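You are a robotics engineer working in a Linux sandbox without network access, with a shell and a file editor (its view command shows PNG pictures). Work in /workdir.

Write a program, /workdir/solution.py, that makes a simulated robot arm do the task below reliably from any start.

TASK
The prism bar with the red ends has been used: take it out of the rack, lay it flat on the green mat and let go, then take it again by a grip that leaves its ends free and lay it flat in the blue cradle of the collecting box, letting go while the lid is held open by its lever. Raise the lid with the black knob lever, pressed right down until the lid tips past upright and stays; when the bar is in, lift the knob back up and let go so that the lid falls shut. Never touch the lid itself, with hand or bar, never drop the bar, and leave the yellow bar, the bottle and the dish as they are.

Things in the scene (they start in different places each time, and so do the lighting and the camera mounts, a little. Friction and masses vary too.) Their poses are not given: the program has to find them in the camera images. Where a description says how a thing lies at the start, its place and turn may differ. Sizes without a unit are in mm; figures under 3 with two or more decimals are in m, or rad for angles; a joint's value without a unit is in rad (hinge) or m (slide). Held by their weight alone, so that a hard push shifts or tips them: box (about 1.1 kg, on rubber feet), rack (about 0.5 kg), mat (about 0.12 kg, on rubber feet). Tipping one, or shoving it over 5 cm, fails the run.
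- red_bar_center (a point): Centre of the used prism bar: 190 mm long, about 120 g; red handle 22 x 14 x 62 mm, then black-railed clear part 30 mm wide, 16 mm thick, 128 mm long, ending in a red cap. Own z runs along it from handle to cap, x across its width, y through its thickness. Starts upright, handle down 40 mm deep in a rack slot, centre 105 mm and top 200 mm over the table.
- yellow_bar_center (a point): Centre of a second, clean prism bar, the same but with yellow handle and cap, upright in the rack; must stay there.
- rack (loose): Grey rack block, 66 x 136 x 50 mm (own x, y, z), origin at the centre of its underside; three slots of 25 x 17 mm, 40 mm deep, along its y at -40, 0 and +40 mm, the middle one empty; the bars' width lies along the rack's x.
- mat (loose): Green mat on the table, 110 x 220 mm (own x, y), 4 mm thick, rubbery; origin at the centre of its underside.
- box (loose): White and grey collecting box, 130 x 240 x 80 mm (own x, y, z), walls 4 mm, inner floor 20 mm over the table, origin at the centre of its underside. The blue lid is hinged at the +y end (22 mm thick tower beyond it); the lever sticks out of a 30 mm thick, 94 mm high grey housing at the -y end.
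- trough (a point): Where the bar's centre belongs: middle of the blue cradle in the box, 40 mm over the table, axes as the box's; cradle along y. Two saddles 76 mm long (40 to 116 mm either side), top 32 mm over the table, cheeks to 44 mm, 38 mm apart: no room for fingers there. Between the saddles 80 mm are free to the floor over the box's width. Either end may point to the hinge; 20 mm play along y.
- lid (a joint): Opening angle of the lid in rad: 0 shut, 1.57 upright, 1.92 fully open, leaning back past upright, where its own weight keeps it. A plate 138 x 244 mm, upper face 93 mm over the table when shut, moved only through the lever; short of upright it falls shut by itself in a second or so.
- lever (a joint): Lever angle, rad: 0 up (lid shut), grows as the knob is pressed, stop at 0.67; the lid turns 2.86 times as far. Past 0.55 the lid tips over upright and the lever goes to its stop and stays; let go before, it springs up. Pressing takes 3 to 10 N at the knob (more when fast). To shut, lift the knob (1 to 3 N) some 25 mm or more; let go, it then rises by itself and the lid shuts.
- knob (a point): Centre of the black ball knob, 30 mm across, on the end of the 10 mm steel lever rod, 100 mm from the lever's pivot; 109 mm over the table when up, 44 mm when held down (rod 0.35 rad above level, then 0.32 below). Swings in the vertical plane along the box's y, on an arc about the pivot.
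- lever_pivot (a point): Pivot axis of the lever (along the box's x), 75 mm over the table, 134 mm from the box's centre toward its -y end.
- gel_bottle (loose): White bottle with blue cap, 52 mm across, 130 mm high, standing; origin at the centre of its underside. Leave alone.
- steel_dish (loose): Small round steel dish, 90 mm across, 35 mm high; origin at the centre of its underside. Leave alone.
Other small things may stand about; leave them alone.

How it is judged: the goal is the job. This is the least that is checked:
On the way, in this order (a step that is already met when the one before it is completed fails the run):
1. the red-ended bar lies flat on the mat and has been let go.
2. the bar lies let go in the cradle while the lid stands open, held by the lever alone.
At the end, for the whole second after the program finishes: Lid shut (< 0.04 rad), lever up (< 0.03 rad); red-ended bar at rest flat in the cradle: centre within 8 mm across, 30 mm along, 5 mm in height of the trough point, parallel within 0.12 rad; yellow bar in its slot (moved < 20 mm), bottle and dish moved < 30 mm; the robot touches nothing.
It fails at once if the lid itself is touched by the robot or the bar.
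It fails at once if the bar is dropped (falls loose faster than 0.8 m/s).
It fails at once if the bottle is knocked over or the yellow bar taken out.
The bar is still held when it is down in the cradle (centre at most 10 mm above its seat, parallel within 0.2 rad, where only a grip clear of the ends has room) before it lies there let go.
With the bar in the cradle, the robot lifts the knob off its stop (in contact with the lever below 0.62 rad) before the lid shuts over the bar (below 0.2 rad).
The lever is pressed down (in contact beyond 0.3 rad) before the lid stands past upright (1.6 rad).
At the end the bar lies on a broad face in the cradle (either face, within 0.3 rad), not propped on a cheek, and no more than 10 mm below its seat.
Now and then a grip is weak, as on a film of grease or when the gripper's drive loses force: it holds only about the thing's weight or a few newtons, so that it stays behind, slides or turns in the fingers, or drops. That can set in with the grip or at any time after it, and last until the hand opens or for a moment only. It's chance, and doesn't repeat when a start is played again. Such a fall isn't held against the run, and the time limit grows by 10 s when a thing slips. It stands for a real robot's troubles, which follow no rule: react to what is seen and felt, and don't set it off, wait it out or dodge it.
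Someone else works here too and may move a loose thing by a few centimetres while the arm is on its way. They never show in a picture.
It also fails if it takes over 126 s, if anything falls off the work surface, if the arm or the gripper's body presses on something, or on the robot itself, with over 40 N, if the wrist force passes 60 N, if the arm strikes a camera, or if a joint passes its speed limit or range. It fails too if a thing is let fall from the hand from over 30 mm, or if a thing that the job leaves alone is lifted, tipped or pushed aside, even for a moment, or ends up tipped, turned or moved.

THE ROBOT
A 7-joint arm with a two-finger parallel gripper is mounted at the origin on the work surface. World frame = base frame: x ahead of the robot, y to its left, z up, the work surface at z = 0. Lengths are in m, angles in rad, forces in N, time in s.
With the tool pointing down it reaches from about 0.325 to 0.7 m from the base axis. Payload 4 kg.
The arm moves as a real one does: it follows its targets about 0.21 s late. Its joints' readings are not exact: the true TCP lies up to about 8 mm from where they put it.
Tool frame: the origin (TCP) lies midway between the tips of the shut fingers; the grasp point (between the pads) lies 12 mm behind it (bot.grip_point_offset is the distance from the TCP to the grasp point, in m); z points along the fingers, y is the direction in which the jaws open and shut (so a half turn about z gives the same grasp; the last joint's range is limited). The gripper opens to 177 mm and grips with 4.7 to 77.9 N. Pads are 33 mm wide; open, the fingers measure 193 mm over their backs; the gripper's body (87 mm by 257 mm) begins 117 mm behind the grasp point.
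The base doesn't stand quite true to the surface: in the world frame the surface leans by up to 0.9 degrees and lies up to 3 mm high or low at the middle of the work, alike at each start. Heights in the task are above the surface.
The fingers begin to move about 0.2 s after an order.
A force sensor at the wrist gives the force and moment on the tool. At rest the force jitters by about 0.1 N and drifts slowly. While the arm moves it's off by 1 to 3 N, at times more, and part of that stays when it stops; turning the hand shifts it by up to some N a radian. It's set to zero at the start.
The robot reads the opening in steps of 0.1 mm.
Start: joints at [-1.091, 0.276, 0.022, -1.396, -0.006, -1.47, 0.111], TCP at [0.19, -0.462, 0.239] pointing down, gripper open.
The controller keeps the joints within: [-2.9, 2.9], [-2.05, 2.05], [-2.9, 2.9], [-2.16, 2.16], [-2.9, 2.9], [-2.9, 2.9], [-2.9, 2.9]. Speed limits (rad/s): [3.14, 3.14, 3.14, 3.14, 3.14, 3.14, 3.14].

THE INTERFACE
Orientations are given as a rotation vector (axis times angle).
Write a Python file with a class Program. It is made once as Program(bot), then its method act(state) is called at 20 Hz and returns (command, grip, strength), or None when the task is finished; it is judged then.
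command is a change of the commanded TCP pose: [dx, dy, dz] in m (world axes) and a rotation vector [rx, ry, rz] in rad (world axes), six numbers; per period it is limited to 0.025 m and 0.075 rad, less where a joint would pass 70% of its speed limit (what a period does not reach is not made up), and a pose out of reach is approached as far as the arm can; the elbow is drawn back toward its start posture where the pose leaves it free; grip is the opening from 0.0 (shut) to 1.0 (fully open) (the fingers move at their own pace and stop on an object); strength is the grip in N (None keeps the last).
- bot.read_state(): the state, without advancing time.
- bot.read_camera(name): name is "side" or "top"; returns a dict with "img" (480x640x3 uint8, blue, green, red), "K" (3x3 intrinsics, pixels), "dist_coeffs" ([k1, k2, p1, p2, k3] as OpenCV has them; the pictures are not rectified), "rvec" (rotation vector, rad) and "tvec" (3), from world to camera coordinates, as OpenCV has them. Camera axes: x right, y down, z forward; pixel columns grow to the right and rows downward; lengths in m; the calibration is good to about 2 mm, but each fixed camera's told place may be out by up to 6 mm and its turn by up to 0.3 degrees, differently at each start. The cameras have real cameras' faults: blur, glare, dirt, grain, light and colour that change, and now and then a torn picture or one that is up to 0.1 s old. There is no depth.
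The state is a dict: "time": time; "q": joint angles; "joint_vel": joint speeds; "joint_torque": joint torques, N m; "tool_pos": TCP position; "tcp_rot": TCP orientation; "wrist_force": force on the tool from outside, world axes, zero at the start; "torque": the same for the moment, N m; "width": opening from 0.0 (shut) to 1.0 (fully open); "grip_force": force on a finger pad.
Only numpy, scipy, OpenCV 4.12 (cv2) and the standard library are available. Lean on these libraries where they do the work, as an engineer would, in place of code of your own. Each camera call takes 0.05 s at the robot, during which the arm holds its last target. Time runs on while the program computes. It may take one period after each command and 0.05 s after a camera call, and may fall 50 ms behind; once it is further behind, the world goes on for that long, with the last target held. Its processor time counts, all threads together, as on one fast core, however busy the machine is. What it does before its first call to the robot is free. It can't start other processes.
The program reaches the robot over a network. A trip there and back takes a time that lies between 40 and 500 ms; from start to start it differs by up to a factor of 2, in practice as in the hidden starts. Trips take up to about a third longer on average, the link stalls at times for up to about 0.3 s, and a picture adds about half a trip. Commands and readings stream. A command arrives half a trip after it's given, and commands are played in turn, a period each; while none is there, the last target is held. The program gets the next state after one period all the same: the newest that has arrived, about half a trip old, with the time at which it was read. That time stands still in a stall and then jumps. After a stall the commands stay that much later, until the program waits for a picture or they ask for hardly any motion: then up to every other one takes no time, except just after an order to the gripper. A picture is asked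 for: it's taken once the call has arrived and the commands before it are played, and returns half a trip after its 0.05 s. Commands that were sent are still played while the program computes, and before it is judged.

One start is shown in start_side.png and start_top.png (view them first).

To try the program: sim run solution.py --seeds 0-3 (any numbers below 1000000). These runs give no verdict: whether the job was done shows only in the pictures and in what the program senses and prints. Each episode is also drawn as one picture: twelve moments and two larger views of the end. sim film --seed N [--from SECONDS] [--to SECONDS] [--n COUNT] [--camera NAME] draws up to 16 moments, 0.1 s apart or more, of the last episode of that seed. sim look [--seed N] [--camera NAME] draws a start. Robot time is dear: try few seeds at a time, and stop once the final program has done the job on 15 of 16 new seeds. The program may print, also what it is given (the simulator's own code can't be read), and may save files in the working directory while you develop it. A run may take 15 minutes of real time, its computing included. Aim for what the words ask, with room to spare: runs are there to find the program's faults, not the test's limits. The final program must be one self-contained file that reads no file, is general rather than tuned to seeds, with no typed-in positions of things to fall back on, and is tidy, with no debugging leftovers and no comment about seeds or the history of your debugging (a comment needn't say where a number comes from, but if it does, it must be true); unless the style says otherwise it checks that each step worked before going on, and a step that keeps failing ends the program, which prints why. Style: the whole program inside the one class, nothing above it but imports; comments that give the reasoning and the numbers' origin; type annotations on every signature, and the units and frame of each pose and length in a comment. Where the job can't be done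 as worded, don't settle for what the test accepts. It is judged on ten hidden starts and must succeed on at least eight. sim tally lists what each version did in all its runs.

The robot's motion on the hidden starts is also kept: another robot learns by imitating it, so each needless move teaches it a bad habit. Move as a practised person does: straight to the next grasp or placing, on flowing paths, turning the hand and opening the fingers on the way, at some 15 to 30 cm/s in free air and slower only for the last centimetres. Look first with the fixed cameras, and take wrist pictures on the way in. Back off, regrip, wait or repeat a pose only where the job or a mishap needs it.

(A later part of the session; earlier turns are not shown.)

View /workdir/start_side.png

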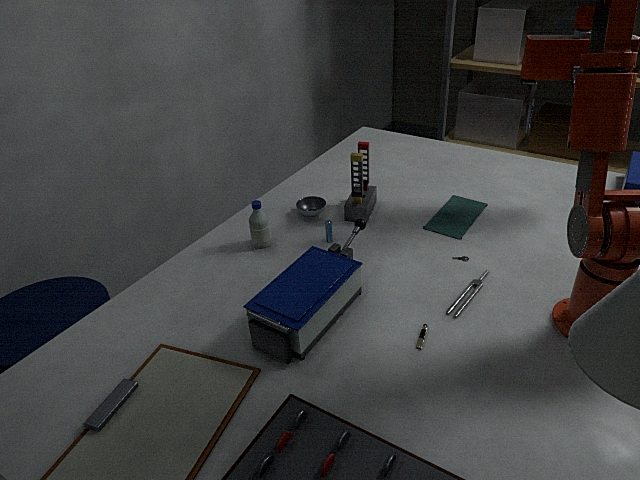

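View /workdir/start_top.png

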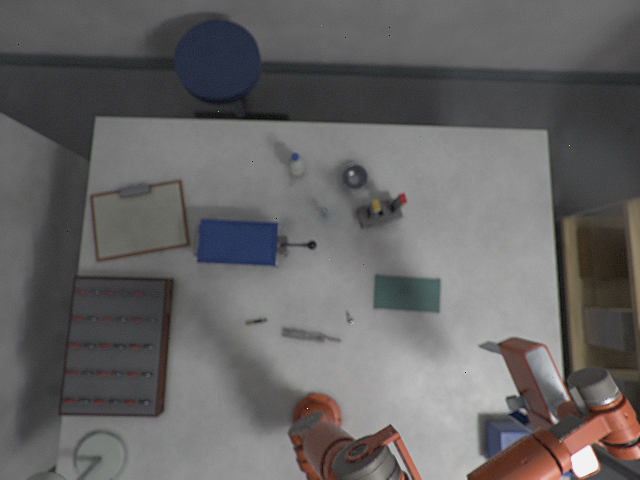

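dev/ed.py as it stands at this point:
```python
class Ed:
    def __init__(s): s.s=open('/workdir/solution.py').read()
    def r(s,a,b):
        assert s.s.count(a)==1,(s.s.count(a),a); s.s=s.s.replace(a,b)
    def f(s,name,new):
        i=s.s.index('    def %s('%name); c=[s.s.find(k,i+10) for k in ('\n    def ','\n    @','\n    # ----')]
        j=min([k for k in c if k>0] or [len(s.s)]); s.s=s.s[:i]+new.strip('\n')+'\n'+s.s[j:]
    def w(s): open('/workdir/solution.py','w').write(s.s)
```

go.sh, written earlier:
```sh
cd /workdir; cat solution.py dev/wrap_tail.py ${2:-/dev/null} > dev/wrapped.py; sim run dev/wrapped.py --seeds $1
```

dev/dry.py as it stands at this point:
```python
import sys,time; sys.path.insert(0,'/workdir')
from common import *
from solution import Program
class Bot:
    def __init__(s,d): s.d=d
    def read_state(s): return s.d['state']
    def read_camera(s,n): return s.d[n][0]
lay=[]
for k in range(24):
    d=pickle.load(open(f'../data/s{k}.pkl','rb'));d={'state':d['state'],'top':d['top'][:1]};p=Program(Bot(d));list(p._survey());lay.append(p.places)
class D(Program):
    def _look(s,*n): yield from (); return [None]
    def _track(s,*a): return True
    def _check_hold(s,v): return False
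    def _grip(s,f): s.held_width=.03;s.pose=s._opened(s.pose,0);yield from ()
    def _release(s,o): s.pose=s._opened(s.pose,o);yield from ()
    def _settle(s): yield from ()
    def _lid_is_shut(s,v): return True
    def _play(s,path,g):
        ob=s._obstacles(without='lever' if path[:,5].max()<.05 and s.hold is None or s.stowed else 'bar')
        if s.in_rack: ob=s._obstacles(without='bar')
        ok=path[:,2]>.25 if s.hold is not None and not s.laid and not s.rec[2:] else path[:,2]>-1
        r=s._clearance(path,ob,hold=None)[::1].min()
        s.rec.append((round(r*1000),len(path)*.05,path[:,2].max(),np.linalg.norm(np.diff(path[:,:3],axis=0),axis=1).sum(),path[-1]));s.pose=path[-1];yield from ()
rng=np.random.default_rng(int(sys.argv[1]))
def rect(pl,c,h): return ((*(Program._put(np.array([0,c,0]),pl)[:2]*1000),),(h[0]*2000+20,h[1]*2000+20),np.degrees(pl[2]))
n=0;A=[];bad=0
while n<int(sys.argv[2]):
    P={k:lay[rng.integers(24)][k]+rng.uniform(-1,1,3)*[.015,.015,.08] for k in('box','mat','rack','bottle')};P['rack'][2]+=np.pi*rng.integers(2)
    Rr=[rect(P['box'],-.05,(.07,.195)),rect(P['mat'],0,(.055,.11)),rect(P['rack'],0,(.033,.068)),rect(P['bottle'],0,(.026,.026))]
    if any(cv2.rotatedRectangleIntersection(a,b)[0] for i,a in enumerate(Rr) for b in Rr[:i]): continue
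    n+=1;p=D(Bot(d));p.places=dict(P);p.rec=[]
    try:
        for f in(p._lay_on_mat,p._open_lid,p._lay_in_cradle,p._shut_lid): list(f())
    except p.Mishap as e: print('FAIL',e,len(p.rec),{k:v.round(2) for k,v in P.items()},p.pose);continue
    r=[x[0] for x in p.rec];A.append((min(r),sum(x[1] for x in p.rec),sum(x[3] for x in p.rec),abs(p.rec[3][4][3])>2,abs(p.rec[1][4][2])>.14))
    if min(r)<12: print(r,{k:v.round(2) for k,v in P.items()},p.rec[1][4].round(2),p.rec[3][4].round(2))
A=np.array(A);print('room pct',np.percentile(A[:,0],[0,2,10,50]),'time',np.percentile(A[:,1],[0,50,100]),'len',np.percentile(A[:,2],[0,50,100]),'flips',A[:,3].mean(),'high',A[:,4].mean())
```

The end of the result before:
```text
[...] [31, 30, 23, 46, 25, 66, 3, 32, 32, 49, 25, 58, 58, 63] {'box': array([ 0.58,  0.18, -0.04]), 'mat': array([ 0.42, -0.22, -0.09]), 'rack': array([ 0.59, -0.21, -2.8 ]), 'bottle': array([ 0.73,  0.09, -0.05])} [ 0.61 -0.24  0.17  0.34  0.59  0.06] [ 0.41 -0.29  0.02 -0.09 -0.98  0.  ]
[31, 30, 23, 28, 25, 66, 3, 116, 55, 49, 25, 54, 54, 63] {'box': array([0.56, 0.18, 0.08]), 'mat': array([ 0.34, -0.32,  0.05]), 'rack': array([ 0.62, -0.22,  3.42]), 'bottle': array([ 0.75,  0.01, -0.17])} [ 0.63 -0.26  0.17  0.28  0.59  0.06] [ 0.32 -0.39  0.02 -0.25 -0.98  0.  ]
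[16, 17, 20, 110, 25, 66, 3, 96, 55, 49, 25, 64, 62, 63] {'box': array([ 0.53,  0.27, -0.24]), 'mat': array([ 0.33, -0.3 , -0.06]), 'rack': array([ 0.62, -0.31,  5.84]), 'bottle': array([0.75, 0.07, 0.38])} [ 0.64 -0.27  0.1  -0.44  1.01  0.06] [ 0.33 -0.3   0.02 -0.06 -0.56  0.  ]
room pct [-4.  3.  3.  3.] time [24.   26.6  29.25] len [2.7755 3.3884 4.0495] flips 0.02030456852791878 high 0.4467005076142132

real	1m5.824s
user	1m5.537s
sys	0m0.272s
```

```bash
cd /workdir/dev && export OPENBLAS_NUM_THREADS=1; sed -i 's/r=\[x\[0\] for x in p.rec\];/r=[x[0] for x in p.rec];r[6]=99;/; s/if min(r)<12: print/if min(r)<9: print/' dry.py
sed -i "s/except p.Mishap as e: print('FAIL'.*/except p.Mishap as e: print('FAIL',e,len(p.rec),{k:v.round(3).tolist() for k,v in P.items()},p.pose.round(2));continue/" dry.py
for s in 0 1 2 3; do python3 dry.py $s 150 > dry$s.txt & done; wait; cat dry?.txt | cut -c1-330; nproc
```

```text
FAIL there is no clear way for the hand 2 {'box': [0.514, 0.271, -0.146], 'mat': [0.504, -0.227, -0.086], 'rack': [0.606, -0.351, 2.825], 'bottle': [0.786, 0.055, -0.145]} [ 0.6  -0.38  0.17 -0.32  0.65  0.  ]
FAIL there is no clear way for the hand 2 {'box': [0.487, 0.27, -0.217], 'mat': [0.507, -0.211, -0.15], 'rack': [0.661, -0.233, -0.475], 'bottle': [0.778, 0.048, 0.118]} [ 0.68 -0.2   0.17 -0.48 -0.71  0.  ]
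FAIL there is no clear way for the hand 2 {'box': [0.528, 0.22, -0.123], 'mat': [0.5, -0.235, -0.082], 'rack': [0.679, -0.255, 3.698], 'bottle': [0.769, 0.117, 0.114]} [ 0.7  -0.28  0.17  0.56  0.65  0.  ]
[29, 30, 23, 30, 25, 12, 99, 62, 31, 49, 25, -4, -4, 28] {'box': array([0.62, 0.16, 0.16]), 'mat': array([ 0.39, -0.23,  0.01]), 'rack': array([ 0.55, -0.16, -2.81]), 'bottle': array([ 0.83,  0.12, -0.01])} [ 0.56 -0.19  0.17  0.34  0.59  0.06] [ 0.39 -0.3   0.02  0.01 -0.98  0.  ]
room pct [-4.   13.84 18.   24.  ] time [24.   26.55 29.25] len [2.7755 3.3661 4.0495] flips 0.027210884353741496 high 0.4421768707482993
FAIL there is no clear way for the hand 2 {'box': [0.53, 0.254, -0.18], 'mat': [0.491, -0.225, -0.2], 'rack': [0.588, -0.371, 2.793], 'bottle': [0.783, 0.055, -0.274]} [ 0.58 -0.4   0.17 -0.35  0.65  0.  ]
[51, 33, 33, 86, 25, 3, 99, 136, 55, 49, 25, -3, -3, 2] {'box': array([0.61, 0.14, 0.07]), 'mat': array([ 0.39, -0.4 , -0.02]), 'rack': array([ 0.48, -0.16,  3.12]), 'bottle': array([ 0.77,  0.07, -0.27])} [ 0.48 -0.21  0.1  -0.02 -1.07  0.06] [ 0.39 -0.4   0.02 -0.02  0.5   0.  ]
room pct [-3.   14.92 18.   24.  ] time [24.15 26.65 28.65] len [2.7896 3.4419 4.0016] flips 0.013422818791946308 high 0.4161073825503356
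[18, 18, 6, 15, 24, 66, 99, 136, 55, 49, 25, 64, 62, 63] {'box': array([ 0.49,  0.26, -0.18]), 'mat': array([ 0.4 , -0.39,  0.08]), 'rack': array([ 0.55, -0.18, -2.84]), 'bottle': array([0.78, 0.1 , 0.08])} [ 0.56 -0.21  0.18  0.3   0.95  0.06] [ 0.39 -0.46  0.02 -0.22 -0.62  0.  ]
FAIL there is no clear way for the hand 2 {'box': [0.63, 0.163, -0.127], 'mat': [0.479, -0.245, -0.17], 'rack': [0.599, -0.36, 2.81], 'bottle': [0.771, 0.124, 0.073]} [ 0.59 -0.39  0.17 -0.33  0.59  0.  ]
FAIL there is no clear way for the hand 2 {'box': [0.492, 0.275, -0.149], 'mat': [0.512, -0.233, -0.119], 'rack': [0.631, -0.308, 3.239], 'bottle': [0.809, 0.151, 0.193]} [ 0.63 -0.34  0.17  0.1   0.59  0.  ]
FAIL there is no clear way for the hand 2 {'box': [0.502, 0.262, -0.131], 'mat': [0.385, -0.162, -0.037], 'rack': [0.633, -0.304, 5.807], 'bottle': [0.799, 0.028, -0.177]} [ 0.65 -0.27  0.17 -0.48 -0.71  0.  ]
room pct [ 6. 12. 18. 23.] time [24.3 26.5 29.1] len [2.7682 3.3697 3.9975] flips 0.013605442176870748 high 0.4897959183673469
[18, 18, 6, 20, 25, 66, 99, 136, 55, 49, 25, 60, 60, 63] {'box': array([ 0.59,  0.26, -0.07]), 'mat': array([ 0.4 , -0.39,  0.07]), 'rack': array([ 0.55, -0.17, -2.53]), 'bottle': array([0.73, 0.08, 0.06])} [ 0.57 -0.2   0.18  0.61  0.95  0.06] [ 0.38 -0.46  0.02 -0.23 -0.62  0.  ]
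[31, 30, 23, 30, 25, 14, 99, 112, 55, 49, 25, 6, 6, 13] {'box': array([ 0.48,  0.08, -0.17]), 'mat': array([ 0.36, -0.3 , -0.07]), 'rack': array([ 0.6 , -0.23, -2.8 ]), 'bottle': array([ 0.74,  0.08, -0.08])} [ 0.61 -0.26  0.17  0.34  0.59  0.06] [ 0.35 -0.36  0.02 -0.17 -0.98  0.  ]
room pct [ 6. 12. 18. 23.] time [24.25 26.45 28.3 ] len [2.7573 3.3601 3.9127] flips 0.02666666666666667 high 0.4666666666666667
4
```

```bash
cd /workdir/dev && export OPENBLAS_NUM_THREADS=1; cat > dry1.py <<'E'
exec(open('dry.py').read().split('rng=np')[0].replace('range(24)','range(1)'))
import re
np.set_printoptions(suppress=True,linewidth=200)
for l in open('dry0.txt').readlines()+open('dry1.txt').readlines()+open('dry2.txt').readlines():
    if not l.startswith('FAIL'): continue
    P={k:np.array(v) for k,v in eval(re.search(r'\{.*\}',l).group()).items()}
    class E(D):
        def _travel(s,g):
            s.g=g;s.p0=s.pose.copy();yield from super()._travel(g)
    p=E(Bot(d));p.places=dict(P);p.rec=[]
    try: list(p._lay_on_mat());print('ok',[x[0] for x in p.rec]);continue
    except p.Mishap as e: pass
    ob=p._obstacles()
    print('goal',p.g.round(2),'hold',p.hold.round(2),'room',p._clearance(p.g[None],ob).round(3),p._clearance(p.g[None],ob,hold=p.hold).round(3),'reach',p._reach_margin(p.g[None]).round(3),'cost',p._plan_laying(p.hold)[1])
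    R=p._routes(p.g,.25,.16);best=max(R,key=lambda r:p._clearance(r[1][np.argmax(r[1][:,2]>=.25):],ob,hold=p.hold).min())[1]
    c=best[np.argmax(best[:,2]>=.25):][::3]
    print('  room',(p._clearance(c,ob,hold=p.hold)*1000).round());print('  reach',(p._reach_margin(c)*1000).round(),'top',c[:,2].max())
E
python3 dry1.py
```

```text
goal [ 0.5  -0.3   0.2  -0.09 -0.92  0.  ] hold [-0.92 -1.    0.08  0.    0.  ] room [0.036] [0.036] reach [0.036] cost 0.014581644858922603
  room [37. 41. 14.  1. 13. 25. 37. 48. 44. 42. 41. 38. 36.]
  reach [68. 67. 68. 67. 64. 60. 54. 48. 44. 42. 41. 38. 36.] top 0.2580981645162067
goal [ 0.54 -0.15  0.2  -0.45  0.86  0.  ] hold [ 0.86  1.   -0.08 -0.   -0.  ] room [0.103] [0.103] reach [0.103] cost 0.3083864524112671
  room [ 37.  41.  19.   7.  20.  34.  49.  63.  77.  91. 105. 105. 103.]
  reach [ 58.  58.  62.  66.  70.  74.  79.  84.  91. 102. 111. 105. 103.] top 0.25807784331848266
goal [ 0.49 -0.3   0.2  -0.08 -0.92  0.  ] hold [-0.92 -1.    0.08  0.    0.  ] room [0.031] [0.031] reach [0.031] cost 0.0
  room [37. 39. 17.  7. 21. 35. 23. 13.  9. 11. 17. 25. 30. 31.]
  reach [160. 139. 111.  84.  59.  38.  23.  13.   9.  11.  17.  25.  30.  31.] top 0.25629246788404
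goal [ 0.48 -0.29  0.2  -0.2  -0.92  0.  ] hold [-0.92 -1.    0.08  0.    0.  ] room [0.065] [0.065] reach [0.065] cost 0.03771748155905484
  room [37. 40. 11.  3. 15. 28. 40. 54. 65. 68. 73. 69. 66.]
  reach [73. 72. 73. 72. 71. 70. 68. 66. 65. 68. 73. 69. 66.] top 0.2580981645162067
goal [ 0.47 -0.31  0.2  -0.17 -0.98  0.  ] hold [-0.98 -1.    0.08  0.    0.  ] room [0.043] [0.043] reach [0.043] cost 0.0
  room [38. 42. 17.  6. 19. 33. 47. 54. 51. 52. 54. 48. 44.]
  reach [65. 64. 65. 65. 63. 61. 57. 54. 51. 52. 54. 48. 44.] top 0.2580656945755674
goal [ 0.5  -0.3   0.2  -0.12 -0.98  0.  ] hold [-0.98 -1.    0.08  0.    0.  ] room [0.031] [0.031] reach [0.031] cost 0.0
  room [37. 47. 24. -3.  4. 15. 26. 26. 30. 31. 29. 29. 30. 31.]
  reach [116. 102.  85.  67.  50.  36.  26.  26.  30.  31.  29.  29.  30.  31.] top 0.26403743470950597
goal [ 0.38 -0.23  0.2   3.1   0.86  0.  ] hold [ 0.86  1.   -0.08 -0.   -0.  ] room [0.081] [0.081] reach [0.081] cost 2.0083864524112673
  room [ 31.  17.   2.  -8. -11.  -8.   0.  13.  28.  34.  42.  45.  49.  54.  58.  66.  77.  91. 108. 126. 147. 142. 126. 116. 115. 111.  92.  83.  81.]
  reach [ 31.  17.   2.  -8. -11.  -8.   0.  13.  31.  53.  78. 105. 134. 163. 192. 218. 209. 191. 179. 175. 178. 189. 179. 157. 134. 111.  92.  83.  81.] top 0.2583010210138739
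```

```bash
cd /workdir/dev && export OPENBLAS_NUM_THREADS=1; python3 - <<'E'
from ed import Ed
e=Ed()
e.r('''            for bow in (0, -0.1, 0.1, -0.2, 0.2) if span > 0.15 else (0,):  # as shares of the span
                route = path + np.outer(bow * bulge, [-chord[1], chord[0], 0, 0, 0, 0])
''','''            for bow in (0, -0.1, 0.1, -0.2, 0.2) if span > 0.06 else (0,):  # shares of the span, or of 0.2 m
                route = path + np.outer(bow * max(1, 0.2 / span) * bulge, [-chord[1], chord[0], 0, 0, 0, 0])
''')
e.r('''        self.in_rack = self.in_rack and not leaving_rack
''','')
e.r('''        obstacles = self._obstacles()
        best, least''','''        obstacles = self._obstacles(without="bar" if leaving_rack else None)
        best, least''')
e.r('''            raise self.Mishap("there is no clear way for the hand")
''','''            raise self.Mishap("there is no clear way for the hand")
        self.in_rack = self.in_rack and not leaving_rack
''')
e.w()
E
python3 dry1.py | cut -c1-200
```

```text
ok [28, 28, 21, 27]
ok [26, 26, 18, 31]
goal [ 0.49 -0.3   0.2  -0.08 -0.92  0.  ] hold [-0.92 -1.    0.08  0.    0.  ] room [0.031] [0.031] reach [0.031] cost 0.0
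  room [-10.  -6.   8.   3.  17.  32.  33.  24.  19.  17.  20.  25.  30.  31.]
  reach [160. 139. 113.  87.  65.  47.  33.  24.  19.  17.  20.  25.  30.  31.] top 0.25629246788404
ok [28, 28, 21, 25]
ok [31, 30, 23, 39]
ok [31, 30, 17, 31]
goal [ 0.38 -0.23  0.2   3.1   0.86  0.  ] hold [ 0.86  1.   -0.08 -0.   -0.  ] room [0.081] [0.081] reach [0.081] cost 2.0083864524112673
  room [-10. -10. -10.  -8. -11.  -8.   0.  13.  13.   7.   2.   4.   6.  11.  23.  38.  56.  74.  93. 112. 132. 142. 126. 116. 115. 111.  92.  83.  81.]
  reach [ 31.  17.   2.  -8. -11.  -8.   0.  13.  31.  53.  78. 105. 134. 163. 192. 218. 209. 191. 179. 175. 178. 189. 179. 157. 134. 111.  92.  83.  81.] top 0.2583010210138739
```

```bash
cd /workdir/dev && export OPENBLAS_NUM_THREADS=1; python3 - <<'E'
from ed import Ed
e=Ed()
e.r('''        choice = best[np.argmin([costs[i] + self._plan_laying(holds[i])[1] for i in best])]
''','''        for i in best:
            laying, cost = self._plan_laying(holds[i])
            way = np.linspace(self._at_height(poses[i], self.PULL_HEIGHT), self._at_height(laying, self.HANG_HEIGHT), 12)
            costs[i] += cost + self._crowding(self._reach_margin(way).min())
        choice = best[costs[best].argmin()]
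''')
e.w()
E
python3 dry1.py | cut -c1-200; for s in 0 1 2 3; do python3 dry.py 1$s 150 > dryb$s.txt & done; wait; cat dryb?.txt | cut -c1-330
```

```text
ok [28, 28, 21, 27]
ok [26, 26, 18, 31]
ok [26, 26, 10, 37]
ok [28, 28, 21, 25]
ok [31, 30, 23, 39]
ok [31, 30, 17, 31]
ok [18, 18, 6, 20]
FAIL there is no clear way for the hand 2 {'box': [0.484, 0.096, -0.11], 'mat': [0.373, -0.298, -0.068], 'rack': [0.628, -0.309, 5.768], 'bottle': [0.788, 0.066, -0.15]} [ 0.64 -0.28  0.17 -0.52 -0.59  0.  ]
[26, 26, 18, 23, 25, 5, 99, 136, 55, 49, 25, 0, 0, 4] {'box': array([ 0.5 ,  0.13, -0.13]), 'mat': array([ 0.37, -0.38, -0.04]), 'rack': array([ 0.61, -0.18, -3.16]), 'bottle': array([0.8 , 0.1 , 0.35])} [ 0.61 -0.21  0.17 -0.02  0.71  0.06] [ 0.35 -0.45  0.02 -0.34 -0.86  0.  ]
room pct [ 0.   14.96 19.8  24.  ] time [23.95 26.6  29.35] len [2.7349 3.4279 4.0879] flips 0.020134228187919462 high 0.4161073825503356
room pct [ 9.  15.  19.8 24. ] time [24.    26.525 28.9  ] len [2.6051 3.3975 3.9504] flips 0.013333333333333334 high 0.4
[24, 24, 15, 30, 25, 21, 99, 130, 55, 49, 25, 8, 8, 36] {'box': array([ 0.59,  0.11, -0.25]), 'mat': array([ 0.35, -0.33,  0.17]), 'rack': array([ 0.67, -0.23,  3.6 ]), 'bottle': array([0.76, 0.05, 0.01])} [ 0.69 -0.26  0.18  0.46  0.77  0.06] [ 0.34 -0.4   0.02 -0.13 -0.8   0.  ]
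[18, 18, 6, 14, 14, 66, 99, 136, 47, 49, 25, 64, 62, 63] {'box': array([ 0.49,  0.27, -0.24]), 'mat': array([ 0.41, -0.39,  0.12]), 'rack': array([ 0.52, -0.17, -2.57]), 'bottle': array([0.79, 0.08, 0.1 ])} [ 0.54 -0.2   0.18  0.57  0.95  0.06] [ 0.4  -0.32  0.02  3.06 -0.62  0.  ]
room pct [ 6.  9. 18. 23.] time [24.05  26.275 28.5  ] len [2.6849 3.3664 3.8759] flips 0.02666666666666667 high 0.54
[18, 18, 6, 18, 18, 66, 99, 113, 55, 49, 25, 64, 62, 63] {'box': array([ 0.46,  0.11, -0.14]), 'mat': array([ 0.34, -0.32,  0.04]), 'rack': array([ 0.64, -0.29,  5.83]), 'bottle': array([0.82, 0.09, 0.23])} [ 0.65 -0.26  0.18 -0.45 -0.95  0.06] [ 0.35 -0.25  0.02 -0.16  0.62  0.  ]
[18, 18, 6, 21, 21, 66, 99, 31, 31, 49, 25, 64, 62, 63] {'box': array([0.57, 0.19, 0.11]), 'mat': array([ 0.5 , -0.23, -0.08]), 'rack': array([ 0.64, -0.29,  5.76]), 'bottle': array([ 0.76,  0.08, -0.12])} [ 0.65 -0.26  0.18 -0.52 -0.95  0.06] [ 0.5  -0.16  0.02 -0.28  0.62  0.  ]
[18, 18, 6, 14, 14, 66, 99, 102, 55, 49, 25, 64, 62, 63] {'box': array([ 0.47,  0.21, -0.06]), 'mat': array([ 0.41, -0.23, -0.12]), 'rack': array([ 0.65, -0.25, -0.37]), 'bottle': array([0.78, 0.1 , 0.08])} [ 0.67 -0.22  0.18 -0.37 -0.95  0.06] [ 0.4  -0.16  0.02 -0.02  0.62  0.  ]
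room pct [ 6.   11.88 18.   23.  ] time [24.4  26.3  28.85] len [2.808  3.3635 3.9039] flips 0.006666666666666667 high 0.4533333333333333
```

```bash
cd /workdir/dev && cat > inj_base.py <<'E'
class Program(Program):
    ng=0;t0=None;z0=0;fired=set()
    def _grip(s,f):
        yield from super()._grip(f)
        s.ng+=1;s.z0=s.pose[2];s.tg=s.state['time'];s.t0=None
    def act(s,st):
        r=super().act(st)
        if r is None: return r
        c,g,f=r
        m=MODES.get(s.ng)
        if m:
            kind,trig,dur=m
            if s.t0 is None and trig(s): s.t0=st['time'];print('INJECT',kind,round(st['time'],1),s.pose.round(3))
            if s.t0 is not None and st['time']-s.t0<dur:
                if kind=='open': g=max(g,.036/.177)
                else: f=4.7
        return c,g,f
E
(echo "MODES={1:('open',lambda s:True,1.6),3:('open',lambda s:s.pose[2]>s.z0+.035,.4),5:('open',lambda s:s.pose[2]>s.z0+.002,1.5)}"; cat inj_base.py) > injA.py
(echo "MODES={1:('weak',lambda s:True,9)}"; cat inj_base.py) > injB.py
./go.sh 20 dev/injA.py; ./go.sh 22 dev/injB.py
```

```text
bash: ./go.sh: Permission denied
bash: ./go.sh: Permission denied
```

```bash
cd /workdir/dev && bash go.sh 20 dev/injA.py; bash go.sh 22 dev/injB.py
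```

```text
seed 20: ran (66.71 s, 1.36 s of it while the program computed)
  peaks (forces smoothed over 0.04 s; joint_speed as a share of its limit): {'wrist_N': 10.24, 'joint_speed': 0.57}; upsets: ['mat was moved 26 mm at 1.9 s']
  printed:
           plan 0.02
    INJECT open 6.2 [ 0.645 -0.202  0.099  0.508  1.071  0.   ]
    8.8 s, lay on mat: the bar slipped out of the fingers
             4.3 _lay_on_mat n=[136] err[-19.5 -13.7   4.8] | rack [0 2 1] s1.00 a0.94 | plan 0.00
            10.7 _lay_on_mat n=[117] err[-0.8 -0.8 -2.1] | rack [-2  2  0] s1.00 a0.78 | mat [-22  19  -1] s0.59 a0.96 | box [ 0  1 -1] s1.00 a1.00 | rack [ 0 -1  1] s1.00 a0.86 | plan 0.04
            13.6 _lay_on_mat n=[116] err[-1.3 -2.2 -0.4] | rack [ 0 -1  1] s1.00 a0.96 | plan 0.00
            19.4 _lay_on_mat n=[126] err[-0.1  1.  -0.9] | rack [0 1 0] s1.00 a0.85 | mat [ 0 -1  0] s0.87 a0.85 | hold [-0.5   -1.    -0.005  0.005 -0.001] s0.66 a0.91 | put F[-0.1 -0.5 -0.2]->[-0.1  0.1  0.9] | plan 0.02
            24.4 _open_lid n=[120] err[-0.7 -1.5 -0.4] | rack [0 0 0] s1.00 a0.95 | box [ 0 -1 -2] s0.79 a0.98 | mat [ 0  0 -1] s1.00 a0.82 | bar [ 0 -1 -1] s1.00 a0.89 | plan 0.02
    INJECT open 31.7 [ 0.419 -0.33   0.049 -0.006  0.     0.   ]
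    33.1 s, lay in cradle: the bar slipped out of the fingers
            29.3 _lay_in_cradle n=[88] err[-1.  -0.3 -0.7] | rack [0 0 0] s1.00 a0.95 | box [ 0  0 -1] s1.00 a0.99 | bar [0 0 0] s0.65 a0.90 | plan 0.05
            35.3 _lay_in_cradle n=[120] err[-1.3 -0.6 -1.3] | rack [0 0 0] s1.00 a0.91 | mat [0 0 0] s1.00 a0.80 | box [-1  0 -2] s0.95 a0.99 | bar [-1 16 -4] s1.00 a0.88 | plan 0.01
            38.1 _lay_in_cradle n=[90] err[-0.9 -0.3 -0.8] | rack [0 0 0] s1.00 a0.90 | box [0 0 1] s1.00 a0.99 | bar [ 0  0 -1] s0.65 a0.89 | plan 0.05
            43.4 _lay_in_cradle n=[129] err[-0.2 -1.4 -0.7] | rack [0 0 0] s1.00 a0.95 | box [-1  0 -4] s0.69 a0.96 | hold [ 0.    -1.     0.003  0.002 -0.   ] s0.32 a0.84 | put F[ 0.2 -0.  -0.2]->[0.4 0.  0.7] | plan 0.02
    INJECT open 51.3 [ 0.48  -0.013  0.039  0.011 -0.118  0.   ]
            49.0 _shut_lid n=[119] err[-1.3 -0.1 -0.8] | rack [0 0 0] s1.00 a0.91 | box [1 0 3] s1.00 a0.96 | bar [-2 -1  1] s1.00 a0.99 | INCRADLE [-2.5 -1.  -2. ]
            55.0 _shut_lid n=[188] err[-1.6 -0.7 -1.6] | rack [0 0 0] s0.00 a0.00 shut False
            55.8 _shut_lid n=[190] err[0.1 0.3 0.3] | rack [0 0 0] s0.00 a0.00 shut False
    55.8 s, shut lid: the lid did not fall shut
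            57.0 _shut_lid n=[154] err[0.6 0.2 0.4] | rack [0 0 0] s1.00 a0.92 | mat [ 0  1 -1] s1.00 a0.99 | box [ 0 -1 -3] s0.88 a0.97 | bar [0 1 0] s0.68 a0.99 | INCRADLE [-2.8  0.8  0.3] | plan 0.00
            58.6 _shut_lid n=[121] err[-0.7 -0.  -0.4] | rack [0 0 0] s1.00 a0.90 | box [ 0  0 -2] s1.00 a0.95 | bar [ 0 -2 -1] s1.00 a0.99 | INCRADLE [-2.7 -1.1  1.9]
            65.2 _shut_lid n=[187] err[-0.8 -0.1 -0.7] | rack [0 0 0] s0.00 a0.00 shut True
    Done: the bar lies in the cradle and the lid is shut.
    /workdir/logs/17963.pkl
seed 20 drawn, picture: /workdir/pics/film_49_20.png
1 run
seed 22: ran (65.71 s, 1.08 s of it while the program computed)
  peaks (forces smoothed over 0.04 s; joint_speed as a share of its limit): {'wrist_N': 28.79, 'joint_speed': 0.42}
  printed:
           plan 0.01
    INJECT weak 6.3 [ 0.587 -0.35   0.175 -0.278  0.591  0.   ]
             4.0 _lay_on_mat n=[172] err[ 0.7 -0.6  1.1] | rack [1 1 0] s0.48 a0.79 | plan 0.01
    The bar has slid -1 mm and swung -1.17 rad.
            10.2 _lay_on_mat n=[135] err[1.6 1.5 0.1] | rack [ 1 -1  0] s1.00 a0.94 | mat [ 3 -1  1] s1.00 a0.69 | hold [-0.98  -1.     0.079 -1.167  0.001] s0.89 a0.14 | put F[-0.9 -0.7  1.4]->[-0.5 -0.1  1.3] | plan 0.02
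            19.2 _open_lid n=[102] err[ 0.7 -0.9  0.5] | rack [1 0 0] s1.00 a0.91 | box [2 0 1] s0.86 a0.99 | mat [0 0 0] s1.00 a0.53 | bar [ 0 -7  2] s1.00 a0.76 | plan 0.02
            24.3 _lay_in_cradle n=[80] err[-0.5  0.   0.6] | rack [0 0 0] s1.00 a0.91 | box [3 1 8] s1.00 a0.98 | bar [-1 -1 -1] s0.61 a0.99 | plan 0.06
    The bar has landed on a cheek of the cradle.
    The bar has landed on a cheek of the cradle.
    The bar has landed on a cheek of the cradle.
    37.8 s, lay in cradle: the bar does not go down into the cradle
            29.8 _lay_in_cradle n=[78] err[ 0.2 -1.8  0.3] | rack [0 0 0] s1.00 a0.93 | box [ 0 -1  0] s0.75 a0.95 | hold [ 0.    -1.     0.001  0.009 -0.   ] s0.29 a0.71 | plan 0.01
            41.5 _lay_on_mat n=[105] err[-0.7  1.2 -0. ] | rack [1 0 0] s1.00 a0.91 | mat [0 3 1] s0.51 a0.77 | hold [ 0.    -1.     0.001  0.009  0.008] s0.52 a0.90 | put F[ 0.1 -0.1 -0.9]->[0.3 0.  0.8] | plan 0.00
            45.5 _lay_in_cradle n=[80] err[ 0.4  1.1 -0.5] | rack [0 0 0] s1.00 a0.93 | box [1 0 1] s1.00 a0.98 | bar [ 2 -2 -1] s0.56 a0.99 | plan 0.03
            51.1 _lay_in_cradle n=[76] err[ 0.2 -1.2  0.2] | rack [-1  1  0] s1.00 a0.94 | box [ 0  0 -1] s0.74 a0.96 | hold [ 0.    -1.     0.001  0.008 -0.   ] s0.31 a0.74 | put F[-0.  -0.1 -0. ]->[ 0.  -0.2  1. ] | plan 0.02
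            57.2 _shut_lid n=[101] err[-0.3 -0.5  0.3] | rack [0 0 0] s1.00 a0.93 | box [0 0 0] s1.00 a0.94 | bar [ 0 -1 -1] s1.00 a1.00 | INCRADLE [ 0.3 -0.2 -0.6]
            64.1 _shut_lid n=[147] err[-0.4  0.7 -0.7] | rack [0 0 0] s0.00 a0.00 shut True
    Done: the bar lies in the cradle and the lid is shut.
    /workdir/logs/7037.pkl
seed 22 drawn, picture: /workdir/pics/film_50_22.png
1 run
```

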